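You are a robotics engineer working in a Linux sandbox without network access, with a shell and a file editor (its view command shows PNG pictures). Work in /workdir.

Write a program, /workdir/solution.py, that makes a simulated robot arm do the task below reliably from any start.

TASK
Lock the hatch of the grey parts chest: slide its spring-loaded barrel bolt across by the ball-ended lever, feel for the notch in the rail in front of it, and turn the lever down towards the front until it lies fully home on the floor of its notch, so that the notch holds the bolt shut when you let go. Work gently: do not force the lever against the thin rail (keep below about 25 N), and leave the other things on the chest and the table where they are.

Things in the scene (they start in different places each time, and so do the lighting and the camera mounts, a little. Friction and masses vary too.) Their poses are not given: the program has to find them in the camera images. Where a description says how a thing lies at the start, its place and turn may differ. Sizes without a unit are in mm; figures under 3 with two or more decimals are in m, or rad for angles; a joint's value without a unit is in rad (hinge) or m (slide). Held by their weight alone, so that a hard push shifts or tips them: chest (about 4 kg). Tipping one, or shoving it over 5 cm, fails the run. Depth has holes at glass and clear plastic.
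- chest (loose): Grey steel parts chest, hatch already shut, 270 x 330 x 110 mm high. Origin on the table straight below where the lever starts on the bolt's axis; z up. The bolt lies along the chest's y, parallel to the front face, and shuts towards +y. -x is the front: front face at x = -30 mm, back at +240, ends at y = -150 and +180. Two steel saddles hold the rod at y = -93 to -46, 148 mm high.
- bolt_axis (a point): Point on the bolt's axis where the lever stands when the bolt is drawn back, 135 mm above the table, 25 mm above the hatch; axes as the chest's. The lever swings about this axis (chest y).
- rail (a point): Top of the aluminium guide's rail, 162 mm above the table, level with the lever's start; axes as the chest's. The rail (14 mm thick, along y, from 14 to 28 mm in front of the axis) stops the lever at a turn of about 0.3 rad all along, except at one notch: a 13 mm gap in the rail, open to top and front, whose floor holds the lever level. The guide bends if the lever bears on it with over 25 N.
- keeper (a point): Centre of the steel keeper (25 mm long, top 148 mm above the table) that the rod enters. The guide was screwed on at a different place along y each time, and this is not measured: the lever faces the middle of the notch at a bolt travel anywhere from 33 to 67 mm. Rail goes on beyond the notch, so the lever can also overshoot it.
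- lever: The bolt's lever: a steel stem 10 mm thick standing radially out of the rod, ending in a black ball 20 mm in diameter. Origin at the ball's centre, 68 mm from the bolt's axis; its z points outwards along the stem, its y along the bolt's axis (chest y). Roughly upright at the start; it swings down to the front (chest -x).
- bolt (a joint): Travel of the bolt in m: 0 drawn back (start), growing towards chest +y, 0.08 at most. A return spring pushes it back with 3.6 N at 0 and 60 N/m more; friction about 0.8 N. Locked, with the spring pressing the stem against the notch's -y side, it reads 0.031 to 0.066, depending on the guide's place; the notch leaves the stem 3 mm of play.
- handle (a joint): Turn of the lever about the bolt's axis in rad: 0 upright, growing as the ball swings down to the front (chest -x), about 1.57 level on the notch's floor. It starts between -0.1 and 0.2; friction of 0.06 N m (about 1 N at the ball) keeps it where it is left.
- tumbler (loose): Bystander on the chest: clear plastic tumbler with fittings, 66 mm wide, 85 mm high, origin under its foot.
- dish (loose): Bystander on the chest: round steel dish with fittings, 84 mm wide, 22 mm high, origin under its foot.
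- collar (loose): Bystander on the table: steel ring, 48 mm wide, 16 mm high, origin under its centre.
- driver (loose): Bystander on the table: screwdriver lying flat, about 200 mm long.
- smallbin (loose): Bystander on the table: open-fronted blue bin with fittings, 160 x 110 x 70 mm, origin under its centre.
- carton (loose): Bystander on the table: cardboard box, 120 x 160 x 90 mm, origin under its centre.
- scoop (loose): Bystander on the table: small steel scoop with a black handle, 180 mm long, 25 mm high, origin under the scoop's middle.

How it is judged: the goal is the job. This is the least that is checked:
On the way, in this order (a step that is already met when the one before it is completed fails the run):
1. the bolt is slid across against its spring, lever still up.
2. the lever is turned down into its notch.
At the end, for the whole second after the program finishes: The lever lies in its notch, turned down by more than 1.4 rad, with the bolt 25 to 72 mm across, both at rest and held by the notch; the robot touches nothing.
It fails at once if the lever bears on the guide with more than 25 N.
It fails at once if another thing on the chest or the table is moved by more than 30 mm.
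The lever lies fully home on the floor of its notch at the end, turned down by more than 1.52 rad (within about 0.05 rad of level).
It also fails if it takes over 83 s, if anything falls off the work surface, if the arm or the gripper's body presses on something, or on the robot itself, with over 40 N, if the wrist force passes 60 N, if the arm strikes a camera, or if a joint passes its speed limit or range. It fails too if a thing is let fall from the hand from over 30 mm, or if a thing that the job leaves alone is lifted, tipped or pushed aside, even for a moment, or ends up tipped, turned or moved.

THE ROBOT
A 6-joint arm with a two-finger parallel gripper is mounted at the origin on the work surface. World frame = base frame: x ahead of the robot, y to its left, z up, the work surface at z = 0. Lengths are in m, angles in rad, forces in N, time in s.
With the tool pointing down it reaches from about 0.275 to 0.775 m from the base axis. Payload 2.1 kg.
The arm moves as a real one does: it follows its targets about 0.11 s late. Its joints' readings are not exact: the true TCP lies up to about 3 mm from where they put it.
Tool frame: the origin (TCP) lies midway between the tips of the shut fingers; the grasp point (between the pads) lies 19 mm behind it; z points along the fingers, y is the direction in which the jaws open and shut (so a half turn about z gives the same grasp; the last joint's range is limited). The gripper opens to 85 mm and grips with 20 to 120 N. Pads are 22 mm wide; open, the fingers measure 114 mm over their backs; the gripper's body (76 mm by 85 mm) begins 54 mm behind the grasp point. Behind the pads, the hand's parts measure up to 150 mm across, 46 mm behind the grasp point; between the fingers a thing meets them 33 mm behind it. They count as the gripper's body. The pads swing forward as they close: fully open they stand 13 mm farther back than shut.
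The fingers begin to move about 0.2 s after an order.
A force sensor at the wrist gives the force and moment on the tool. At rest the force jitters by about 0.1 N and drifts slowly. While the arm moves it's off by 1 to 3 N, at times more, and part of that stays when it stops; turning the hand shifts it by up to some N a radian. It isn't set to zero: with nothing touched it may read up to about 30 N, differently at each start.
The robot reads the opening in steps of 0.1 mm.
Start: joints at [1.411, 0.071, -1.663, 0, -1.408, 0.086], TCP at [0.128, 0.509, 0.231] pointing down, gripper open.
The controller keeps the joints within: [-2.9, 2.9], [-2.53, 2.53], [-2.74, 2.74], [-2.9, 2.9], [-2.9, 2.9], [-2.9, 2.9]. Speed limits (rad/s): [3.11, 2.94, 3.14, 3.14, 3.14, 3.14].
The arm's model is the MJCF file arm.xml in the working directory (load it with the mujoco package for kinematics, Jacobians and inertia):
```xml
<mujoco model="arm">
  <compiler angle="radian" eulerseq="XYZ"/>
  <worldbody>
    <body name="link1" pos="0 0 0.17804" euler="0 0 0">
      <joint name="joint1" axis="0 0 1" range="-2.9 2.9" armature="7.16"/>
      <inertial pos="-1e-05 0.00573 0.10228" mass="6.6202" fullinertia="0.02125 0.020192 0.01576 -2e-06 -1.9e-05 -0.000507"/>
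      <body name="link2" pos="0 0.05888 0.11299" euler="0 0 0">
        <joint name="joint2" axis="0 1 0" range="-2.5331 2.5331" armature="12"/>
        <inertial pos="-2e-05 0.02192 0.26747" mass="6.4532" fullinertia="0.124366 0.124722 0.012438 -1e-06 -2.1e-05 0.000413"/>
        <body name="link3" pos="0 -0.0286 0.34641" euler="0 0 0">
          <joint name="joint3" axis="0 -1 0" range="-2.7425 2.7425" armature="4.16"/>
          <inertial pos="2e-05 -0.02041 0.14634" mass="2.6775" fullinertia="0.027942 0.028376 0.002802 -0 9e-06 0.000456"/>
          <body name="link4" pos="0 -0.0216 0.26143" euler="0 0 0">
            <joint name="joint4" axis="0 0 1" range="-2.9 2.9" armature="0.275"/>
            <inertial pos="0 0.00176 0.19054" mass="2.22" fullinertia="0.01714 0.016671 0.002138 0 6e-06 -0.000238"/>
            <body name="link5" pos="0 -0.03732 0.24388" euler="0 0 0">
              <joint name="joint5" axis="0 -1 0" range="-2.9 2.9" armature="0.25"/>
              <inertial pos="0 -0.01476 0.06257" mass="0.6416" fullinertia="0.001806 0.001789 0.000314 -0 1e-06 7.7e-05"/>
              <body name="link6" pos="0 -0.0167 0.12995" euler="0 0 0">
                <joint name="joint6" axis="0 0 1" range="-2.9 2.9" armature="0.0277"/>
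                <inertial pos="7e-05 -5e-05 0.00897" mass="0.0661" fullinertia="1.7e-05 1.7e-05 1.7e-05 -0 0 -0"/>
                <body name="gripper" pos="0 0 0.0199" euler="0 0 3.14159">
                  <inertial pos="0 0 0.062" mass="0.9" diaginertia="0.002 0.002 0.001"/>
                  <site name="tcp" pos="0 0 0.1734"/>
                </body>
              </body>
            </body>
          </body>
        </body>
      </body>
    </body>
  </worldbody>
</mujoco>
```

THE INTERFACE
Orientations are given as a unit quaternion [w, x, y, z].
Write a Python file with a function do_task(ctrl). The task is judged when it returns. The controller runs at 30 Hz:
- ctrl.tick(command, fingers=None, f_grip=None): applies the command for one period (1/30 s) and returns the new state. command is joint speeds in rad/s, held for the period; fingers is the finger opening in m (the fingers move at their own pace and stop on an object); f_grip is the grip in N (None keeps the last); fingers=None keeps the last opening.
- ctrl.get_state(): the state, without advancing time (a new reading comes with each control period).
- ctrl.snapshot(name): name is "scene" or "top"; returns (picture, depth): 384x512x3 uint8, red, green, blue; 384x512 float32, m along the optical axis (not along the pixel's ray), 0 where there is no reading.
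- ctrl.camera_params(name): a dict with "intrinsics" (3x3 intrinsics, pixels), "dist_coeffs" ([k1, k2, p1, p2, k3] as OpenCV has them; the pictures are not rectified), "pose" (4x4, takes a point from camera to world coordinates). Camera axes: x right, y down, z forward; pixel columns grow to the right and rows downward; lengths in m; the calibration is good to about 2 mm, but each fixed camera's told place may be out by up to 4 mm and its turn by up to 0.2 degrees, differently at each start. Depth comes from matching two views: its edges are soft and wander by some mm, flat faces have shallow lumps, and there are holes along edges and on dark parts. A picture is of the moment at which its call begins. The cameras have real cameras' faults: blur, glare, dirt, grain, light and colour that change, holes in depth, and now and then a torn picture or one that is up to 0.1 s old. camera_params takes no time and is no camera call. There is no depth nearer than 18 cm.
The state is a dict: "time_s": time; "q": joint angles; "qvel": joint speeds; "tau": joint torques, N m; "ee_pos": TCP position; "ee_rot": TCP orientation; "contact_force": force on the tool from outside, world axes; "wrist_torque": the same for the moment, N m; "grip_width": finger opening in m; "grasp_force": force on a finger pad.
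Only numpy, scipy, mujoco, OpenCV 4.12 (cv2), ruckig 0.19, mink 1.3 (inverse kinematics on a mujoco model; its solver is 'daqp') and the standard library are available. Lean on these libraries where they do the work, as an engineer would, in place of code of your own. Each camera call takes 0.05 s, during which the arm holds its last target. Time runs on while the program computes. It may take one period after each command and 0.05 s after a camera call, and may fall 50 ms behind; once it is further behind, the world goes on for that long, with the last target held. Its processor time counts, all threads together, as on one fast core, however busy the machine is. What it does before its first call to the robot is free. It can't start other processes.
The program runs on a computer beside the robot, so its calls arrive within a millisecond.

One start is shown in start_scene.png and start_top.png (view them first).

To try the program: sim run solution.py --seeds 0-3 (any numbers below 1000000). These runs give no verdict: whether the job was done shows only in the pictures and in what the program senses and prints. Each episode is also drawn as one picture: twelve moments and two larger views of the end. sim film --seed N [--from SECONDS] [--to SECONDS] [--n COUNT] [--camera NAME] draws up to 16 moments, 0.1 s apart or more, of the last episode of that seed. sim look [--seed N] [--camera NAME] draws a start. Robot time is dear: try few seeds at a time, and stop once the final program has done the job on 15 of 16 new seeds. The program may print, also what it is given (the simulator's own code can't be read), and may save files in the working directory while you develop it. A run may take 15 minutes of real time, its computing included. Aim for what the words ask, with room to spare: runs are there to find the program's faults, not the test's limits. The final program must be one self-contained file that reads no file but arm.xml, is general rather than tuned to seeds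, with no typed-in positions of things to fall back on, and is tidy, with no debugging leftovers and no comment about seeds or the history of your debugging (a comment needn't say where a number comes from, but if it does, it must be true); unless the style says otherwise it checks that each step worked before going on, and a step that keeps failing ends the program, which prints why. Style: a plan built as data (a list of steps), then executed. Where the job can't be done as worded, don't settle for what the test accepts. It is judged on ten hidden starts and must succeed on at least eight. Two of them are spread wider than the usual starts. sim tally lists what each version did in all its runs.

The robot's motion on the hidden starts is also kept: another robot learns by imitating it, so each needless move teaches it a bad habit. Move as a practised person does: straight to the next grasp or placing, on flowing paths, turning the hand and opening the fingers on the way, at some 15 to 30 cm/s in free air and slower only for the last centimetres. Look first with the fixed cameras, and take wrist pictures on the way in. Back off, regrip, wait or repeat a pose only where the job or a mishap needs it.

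View /workdir/start_scene.png

View /workdir/start_top.png

```bash
cd /workdir; ls -la; cat arm.xml; sim --help; which python python3; python3 -c "import cv2, mujoco, matplotlib; print('ok')"; nproc
```

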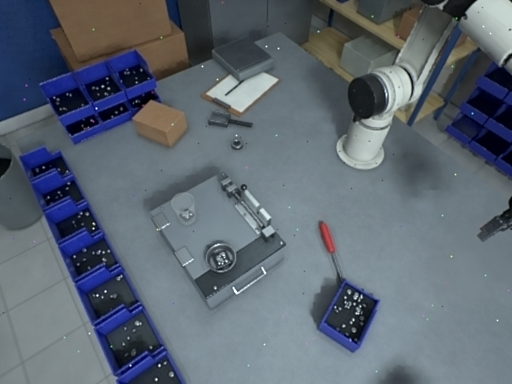

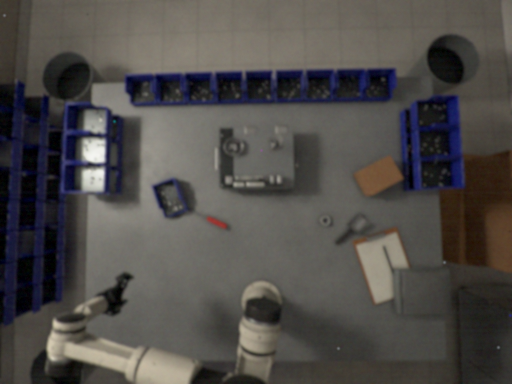

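```text
total 496
drwxr-xr-x  3 agent agent   4096 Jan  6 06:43 .
drwxr-xr-x 23 root  root    4096 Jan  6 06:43 ..
-rw-r--r--  1 agent agent   2074 Jan  1  1970 arm.xml
drwxr-xr-x  2 agent agent   4096 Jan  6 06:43 pics
-rw-r--r--  1 agent agent 257749 Jan  1  1970 start_scene.png
-rw-r--r--  1 agent agent 233304 Jan  1  1970 start_top.png
<mujoco model="arm">
  <compiler angle="radian" eulerseq="XYZ"/>
  <worldbody>
    <body name="link1" pos="0 0 0.17804" euler="0 0 0">
      <joint name="joint1" axis="0 0 1" range="-2.9 2.9" armature="7.16"/>
      <inertial pos="-1e-05 0.00573 0.10228" mass="6.6202" fullinertia="0.02125 0.020192 0.01576 -2e-06 -1.9e-05 -0.000507"/>
      <body name="link2" pos="0 0.05888 0.11299" euler="0 0 0">
        <joint name="joint2" axis="0 1 0" range="-2.5331 2.5331" armature="12"/>
        <inertial pos="-2e-05 0.02192 0.26747" mass="6.4532" fullinertia="0.124366 0.124722 0.012438 -1e-06 -2.1e-05 0.000413"/>
        <body name="link3" pos="0 -0.0286 0.34641" euler="0 0 0">
          <joint name="joint3" axis="0 -1 0" range="-2.7425 2.7425" armature="4.16"/>
          <inertial pos="2e-05 -0.02041 0.14634" mass="2.6775" fullinertia="0.027942 0.028376 0.002802 -0 9e-06 0.000456"/>
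          <body name="link4" pos="0 -0.0216 0.26143" euler="0 0 0">
            <joint name="joint4" axis="0 0 1" range="-2.9 2.9" armature="0.275"/>
            <inertial pos="0 0.00176 0.19054" mass="2.22" fullinertia="0.01714 0.016671 0.002138 0 6e-06 -0.000238"/>
            <body name="link5" pos="0 -0.03732 0.24388" euler="0 0 0">
              <joint name="joint5" axis="0 -1 0" range="-2.9 2.9" armature="0.25"/>
              <inertial pos="0 -0.01476 0.06257" mass="0.6416" fullinertia="0.001806 0.001789 0.000314 -0 1e-06 7.7e-05"/>
              <body name="link6" pos="0 -0.0167 0.12995" euler="0 0 0">
                <joint name="joint6" axis="0 0 1" range="-2.9 2.9" armature="0.0277"/>
                <inertial pos="7e-05 -5e-05 0.00897" mass="0.0661" fullinertia="1.7e-05 1.7e-05 1.7e-05 -0 0 -0"/>
                <body name="gripper" pos="0 0 0.0199" euler="0 0 3.14159">
                  <inertial pos="0 0 0.062" mass="0.9" diaginertia="0.002 0.002 0.001"/>
                  <site name="tcp" pos="0 0 0.1734"/>
                </body>
              </body>
            </body>
          </body>
        </body>
      </body>
    </body>
  </worldbody>
</mujoco>usage: sim [-h] {run,look,film,tally} ...

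positional arguments:
  {run,look,film,tally}

options:
  -h, --help            show this help message and exit
/bin/python
/bin/python3
4
Traceback (most recent call last):
  File "<string>", line 1, in <module>
    import cv2, mujoco, matplotlib; print('ok')
    ^^^^^^^^^^^^^^^^^^^^^^^^^^^^^^
ModuleNotFoundError: No module named 'matplotlib'
```

```bash
cd /workdir; for c in run look film tally; do sim $c --help; done; ls pics; python3 -m pip list 2>/dev/null
```

```text
usage: sim run [-h] [--seeds SEEDS] [--film] program

positional arguments:
  program

options:
  -h, --help     show this help message and exit
  --seeds SEEDS
  --film
usage: sim look [-h] [--seed SEED] [--camera CAMERA]

options:
  -h, --help       show this help message and exit
  --seed SEED
  --camera CAMERA
usage: sim film [-h] [--seed SEED] [--from START] [--to STOP] [--n N]
                [--camera CAMERA]

options:
  -h, --help       show this help message and exit
  --seed SEED
  --from START
  --to STOP
  --n N
  --camera CAMERA
usage: sim tally [-h] [program]

positional arguments:
  program

options:
  -h, --help  show this help message and exit
```

```bash
cd /workdir; mkdir -p dev data; cat > dev/grab.py <<'E'
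import numpy as np, pickle, os, hashlib, time
def do_task(ctrl):
    d={}
    for n in ("scene","top"):
        d[n]=dict(par=ctrl.camera_params(n),shots=[ctrl.snapshot(n) for _ in range(5)])
    d['state']=ctrl.get_state()
    h=hashlib.md5(np.asarray(d['scene']['par']['pose']).tobytes()).hexdigest()[:6]
    pickle.dump(d,open(f'data/g_{h}.pkl','wb'))
    print(h, d['state'])
    for n in ("scene","top"): print(d[n]['par'])
E
time sim run dev/grab.py --seeds 0-3; ls data pics
```

```text
seed 0: ran (1.8 s)
  peaks (forces smoothed over 0.04 s; joint_speed as a share of its limit): {'wrist_N': 0.05, 'joint_speed': 0.0}
  printed:
    d9dc53 {'time_s': 0.5, 'q': array([ 1.41049611e+00,  7.09502620e-02, -1.66331178e+00,  7.43641766e-05,
           -1.40770478e+00,  8.65009793e-02]), 'qvel': array([ 1.94182507e-04, -7.51439900e-04, -3.43971455e-04,  4.39612001e-05,
            3.74781481e-04, -3.54417590e-04]), 'tau': array([ 1.51736498e-02, -2.42958301e+01,  2.39679027e+01, -7.72974101e-01,
            3.10056016e-02,  4.73465145e-02]), 'ee_pos': array([0.12821524, 0.50907105, 0.23108103]), 'ee_rot': array([ 1.00436539e-04,  7.88769617e-01,  6.14688910e-01, -1.62045813e-04]), 'contact_force': array([  3.6901773 ,   7.13416389, -11.92931967]), 'wrist_torque': array([ 0.20145474, -0.24060209, -0.06958708]), 'grasp_force': 0.0, 'grip_width': 0.085347}
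    {'intrinsics': array([[341.26933333,   0.        , 255.5       ],
           [  0.        , 341.26933333, 191.5       ],
           [  0.        ,   0.        ,   1.        ]]), 'dist_coeffs': array([-0.05,  0.06,  0.  ,  0.  ,  0.  ]), 'pose': array([[-0.8090987 ,  0.48724396, -0.32856143,  0.86180165],
           [ 0.58764084,  0.67662173, -0.44369052,  0.47547059],
           [ 0.00612628, -0.55206554, -0.83377821,  1.03238964],
           [ 0.        ,  0.        ,  0.        ,  1.        ]])}
    {'intrinsics': array([[267.88571429,   0.        , 258.92857143],
           [  0.        , 267.88571429, 191.5       ],
           [  0.        ,   0.        ,   1.        ]]), 'dist_coeffs': array([-0.0212,  0.    ,  0.    ,  0.    ,  0.    ]), 'pose': array([[-0.00592175, -0.99478632,  0.10180921,  0.40305964],
           [-0.99998011,  0.00567018, -0.00276021, -0.01842524],
           [ 0.00216855, -0.10182353, -0.99480011,  1.27162044],
           [ 0.        ,  0.        ,  0.        ,  1.        ]])}
seed 1: ran (1.8 s)
  peaks (forces smoothed over 0.04 s; joint_speed as a share of its limit): {'wrist_N': 0.05, 'joint_speed': 0.0}
  printed:
    4fcf5d {'time_s': 0.5, 'q': array([ 1.41049233e+00,  7.09423041e-02, -1.66329953e+00,  7.18694557e-05,
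           -1.40771478e+00,  8.65088868e-02]), 'qvel': array([-0.00035611, -0.00150255, -0.00209116, -0.0039625 ,  0.00455876,
           -0.00145229]), 'tau': array([-3.93668652e-02, -2.43251134e+01,  2.40321582e+01, -7.71528164e-01,
           -6.72596668e-02,  1.45206775e-02]), 'ee_pos': array([0.1282183 , 0.50907264, 0.23109144]), 'ee_rot': array([ 9.78662614e-05,  7.88773083e-01,  6.14684463e-01, -1.57469547e-04]), 'contact_force': array([ 1.1102794 , -6.80905774, -2.95963276]), 'wrist_torque': array([-0.07815705,  0.01856142, -0.06034714]), 'grasp_force': 0.0, 'grip_width': 0.085347}
    {'intrinsics': array([[341.26933333,   0.        , 255.5       ],
           [  0.        , 341.26933333, 191.5       ],
           [  0.        ,   0.        ,   1.        ]]), 'dist_coeffs': array([-0.05,  0.06,  0.  ,  0.  ,  0.  ]), 'pose': array([[-0.78707264,  0.51329417, -0.34211951,  0.86372984],
           [ 0.61684566,  0.65873887, -0.43077202,  0.45347263],
           [ 0.00425466, -0.5500838 , -0.83509862,  0.99593049],
           [ 0.        ,  0.        ,  0.        ,  1.        ]])}
    {'intrinsics': array([[267.88571429,   0.        , 258.92857143],
           [  0.        , 267.88571429, 191.5       ],
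           [  0.        ,   0.        ,   1.        ]]), 'dist_coeffs': array([-0.0212,  0.    ,  0.    ,  0.    ,  0.    ]), 'pose': array([[-2.01489386e-02, -9.93609412e-01,  1.11060145e-01,
             3.88027174e-01],
           [-9.99795603e-01,  2.02092233e-02, -5.82979294e-04,
            -8.60766196e-03],
           [-1.66518555e-03, -1.11049191e-01, -9.93813516e-01,
             1.29426783e+00],
           [ 0.00000000e+00,  0.00000000e+00,  0.00000000e+00,
             1.00000000e+00]])}
seed 2: ran (1.8 s)
  peaks (forces smoothed over 0.04 s; joint_speed as a share of its limit): {'wrist_N': 0.05, 'joint_speed': 0.0}
  printed:
    37ea07 {'time_s': 0.5, 'q': array([ 1.41049629e+00,  7.09567152e-02, -1.66329058e+00,  7.40639475e-05,
           -1.40770210e+00,  8.65070060e-02]), 'qvel': array([-0.00233486,  0.00289761, -0.00031361, -0.00074997,  0.00023416,
           -0.0030077 ]), 'tau': array([ 2.49337871e-02, -2.42643171e+01,  2.40056654e+01, -7.54240256e-01,
            2.83800178e-02,  4.59583447e-03]), 'ee_pos': array([0.12821669, 0.50908002, 0.23108824]), 'ee_rot': array([ 9.46160666e-05,  7.88771400e-01,  6.14686624e-01, -1.55560719e-04]), 'contact_force': array([ -0.33970248,  -2.60992379, -10.27684871]), 'wrist_torque': array([ 0.07747861,  0.15295442, -0.03598637]), 'grasp_force': 0.0, 'grip_width': 0.085347}
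    {'intrinsics': array([[341.26933333,   0.        , 255.5       ],
           [  0.        , 341.26933333, 191.5       ],
           [  0.        ,   0.        ,   1.        ]]), 'dist_coeffs': array([-0.05,  0.06,  0.  ,  0.  ,  0.  ]), 'pose': array([[-0.79908038,  0.50192809, -0.33096639,  0.88175087],
           [ 0.60104061,  0.65329987, -0.46037969,  0.48001605],
           [-0.0148572 , -0.56680462, -0.82371827,  1.02014183],
           [ 0.        ,  0.        ,  0.        ,  1.        ]])}
    {'intrinsics': array([[267.88571429,   0.        , 258.92857143],
           [  0.        , 267.88571429, 191.5       ],
           [  0.        ,   0.        ,   1.        ]]), 'dist_coeffs': array([-0.0212,  0.    ,  0.    ,  0.    ,  0.    ]), 'pose': array([[ 0.01487632, -0.99428246,  0.10574066,  0.39770328],
           [-0.99953035, -0.01762113, -0.02507122,  0.00930411],
           [ 0.02679114, -0.10531803, -0.99407764,  1.29734273],
           [ 0.        ,  0.        ,  0.        ,  1.        ]])}
seed 3: ran (1.8 s)
  peaks (forces smoothed over 0.04 s; joint_speed as a share of its limit): {'wrist_N': 0.05, 'joint_speed': 0.0}
  printed:
    ac1abd {'time_s': 0.5, 'q': array([ 1.41049520e+00,  7.09513220e-02, -1.66330403e+00,  7.14398874e-05,
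           -1.40770678e+00,  8.65032464e-02]), 'qvel': array([-0.00025293,  0.00172385, -0.00128694, -0.00124495,  0.00120756,
           -0.00102831]), 'tau': array([-2.14136434e-02, -2.42886252e+01,  2.39828217e+01, -8.17410617e-01,
            1.32684613e-02, -1.92661483e-02]), 'ee_pos': array([0.12821702, 0.50907321, 0.2310845 ]), 'ee_rot': array([ 9.98995479e-05,  7.88770447e-01,  6.14687845e-01, -1.59347576e-04]), 'contact_force': array([ 3.33129304, -0.02976356,  0.3097747 ]), 'wrist_torque': array([ 0.00419667, -0.0524246 , -0.02635991]), 'grasp_force': 0.0, 'grip_width': 0.085347}
    {'intrinsics': array([[341.26933333,   0.        , 255.5       ],
           [  0.        , 341.26933333, 191.5       ],
           [  0.        ,   0.        ,   1.        ]]), 'dist_coeffs': array([-0.05,  0.06,  0.  ,  0.  ,  0.  ]), 'pose': array([[-0.79763206,  0.50279774, -0.3331329 ,  0.88032393],
           [ 0.60312459,  0.66043605, -0.44728621,  0.46412363],
           [-0.00488151, -0.55769047, -0.83003465,  1.02127193],
           [ 0.        ,  0.        ,  0.        ,  1.        ]])}
    {'intrinsics': array([[267.88571429,   0.        , 258.92857143],
           [  0.        , 267.88571429, 191.5       ],
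           [  0.        ,   0.        ,   1.        ]]), 'dist_coeffs': array([-0.0212,  0.    ,  0.    ,  0.    ,  0.    ]), 'pose': array([[ 0.02329663, -0.99680951,  0.07634172,  0.41096572],
           [-0.99968375, -0.02250426,  0.01122315, -0.00761865],
           [-0.00946933, -0.07657904, -0.99701855,  1.29867498],
           [ 0.        ,  0.        ,  0.        ,  1.        ]])}
4 run
data:
g_37ea07.pkl
g_4fcf5d.pkl
g_ac1abd.pkl
g_d9dc53.pkl

pics:

real	0m24.121s
user	0m0.061s
sys	0m0.008s
```

```bash
cd /workdir; cat > dev/view.py <<'E'
import numpy as np, pickle, cv2, sys
def cloud(par,dep):
    K=par['intrinsics'];T=par['pose']
    v,u=np.mgrid[:384,:512]
    n=cv2.undistortPoints(np.stack([u,v],-1).reshape(-1,1,2).astype(np.float64),K,par['dist_coeffs']).reshape(384,512,2)
    P=np.concatenate([n*dep[...,None],dep[...,None]],-1)
    return P@T[:3,:3].T+T[:3,3]
def proj(par,P):
    T=np.linalg.inv(par['pose']);return cv2.projectPoints(np.asarray(P,float).reshape(-1,3),cv2.Rodrigues(T[:3,:3])[0],T[:3,3],par['intrinsics'],par['dist_coeffs'])[0].reshape(-1,2)
if __name__=="__main__":
  for h in sys.argv[1:]:
    d=pickle.load(open(f'data/g_{h}.pkl','rb'))
    rows=[]
    for n,r,s in(('scene',90,4),('top',60,6)):
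        par=d[n]['par'];im,dep=d[n]['shots'][0]
        P=cloud(par,dep)
        m=(dep>0)&(abs(P[...,2]-.11)<.008)&(P[...,0]>.3)&(P[...,0]<.85)&(abs(P[...,1])<.3)
        c=np.median(P[m],0);print(c)
        u,v=proj(par,c)[0].astype(int)
        sl=np.s_[v-r:v+r,u-r:u+r]
        a=cv2.resize(im[sl][...,::-1],None,fx=s,fy=s,interpolation=cv2.INTER_CUBIC)
        z=cv2.applyColorMap(np.clip((P[...,2][sl]-.08)/.14*255,0,255).astype(np.uint8),cv2.COLORMAP_TURBO);z[dep[sl]==0]=0
        rows.append(np.hstack([a,cv2.resize(z,None,fx=s,fy=s,interpolation=cv2.INTER_NEAREST)]))
    cv2.imwrite(f'pics/v_{h}.png',np.vstack(rows))
E
python3 dev/view.py d9dc53 4fcf5d 37ea07 ac1abd; ls pics run* ; sim look --seed 1
```

View /workdir/pics/v_d9dc53.png

View /workdir/pics/v_4fcf5d.png

```text
[ 0.70308986 -0.14067003  0.10872613]
[ 0.69603622 -0.16424681  0.10991045]
[0.73914947 0.16048681 0.10695309]
[0.72910831 0.13137022 0.11115161]
[ 0.73349166 -0.04364362  0.10799302]
[ 0.73208921 -0.08088231  0.11251605]
[ 0.71431236 -0.01193212  0.10965973]
[ 0.69640387 -0.03361862  0.11617319]
pics:
v_37ea07.png
v_4fcf5d.png
v_ac1abd.png
v_d9dc53.png
picture: /workdir/pics/look_1.png
ls: cannot access 'run*': No such file or directory
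```

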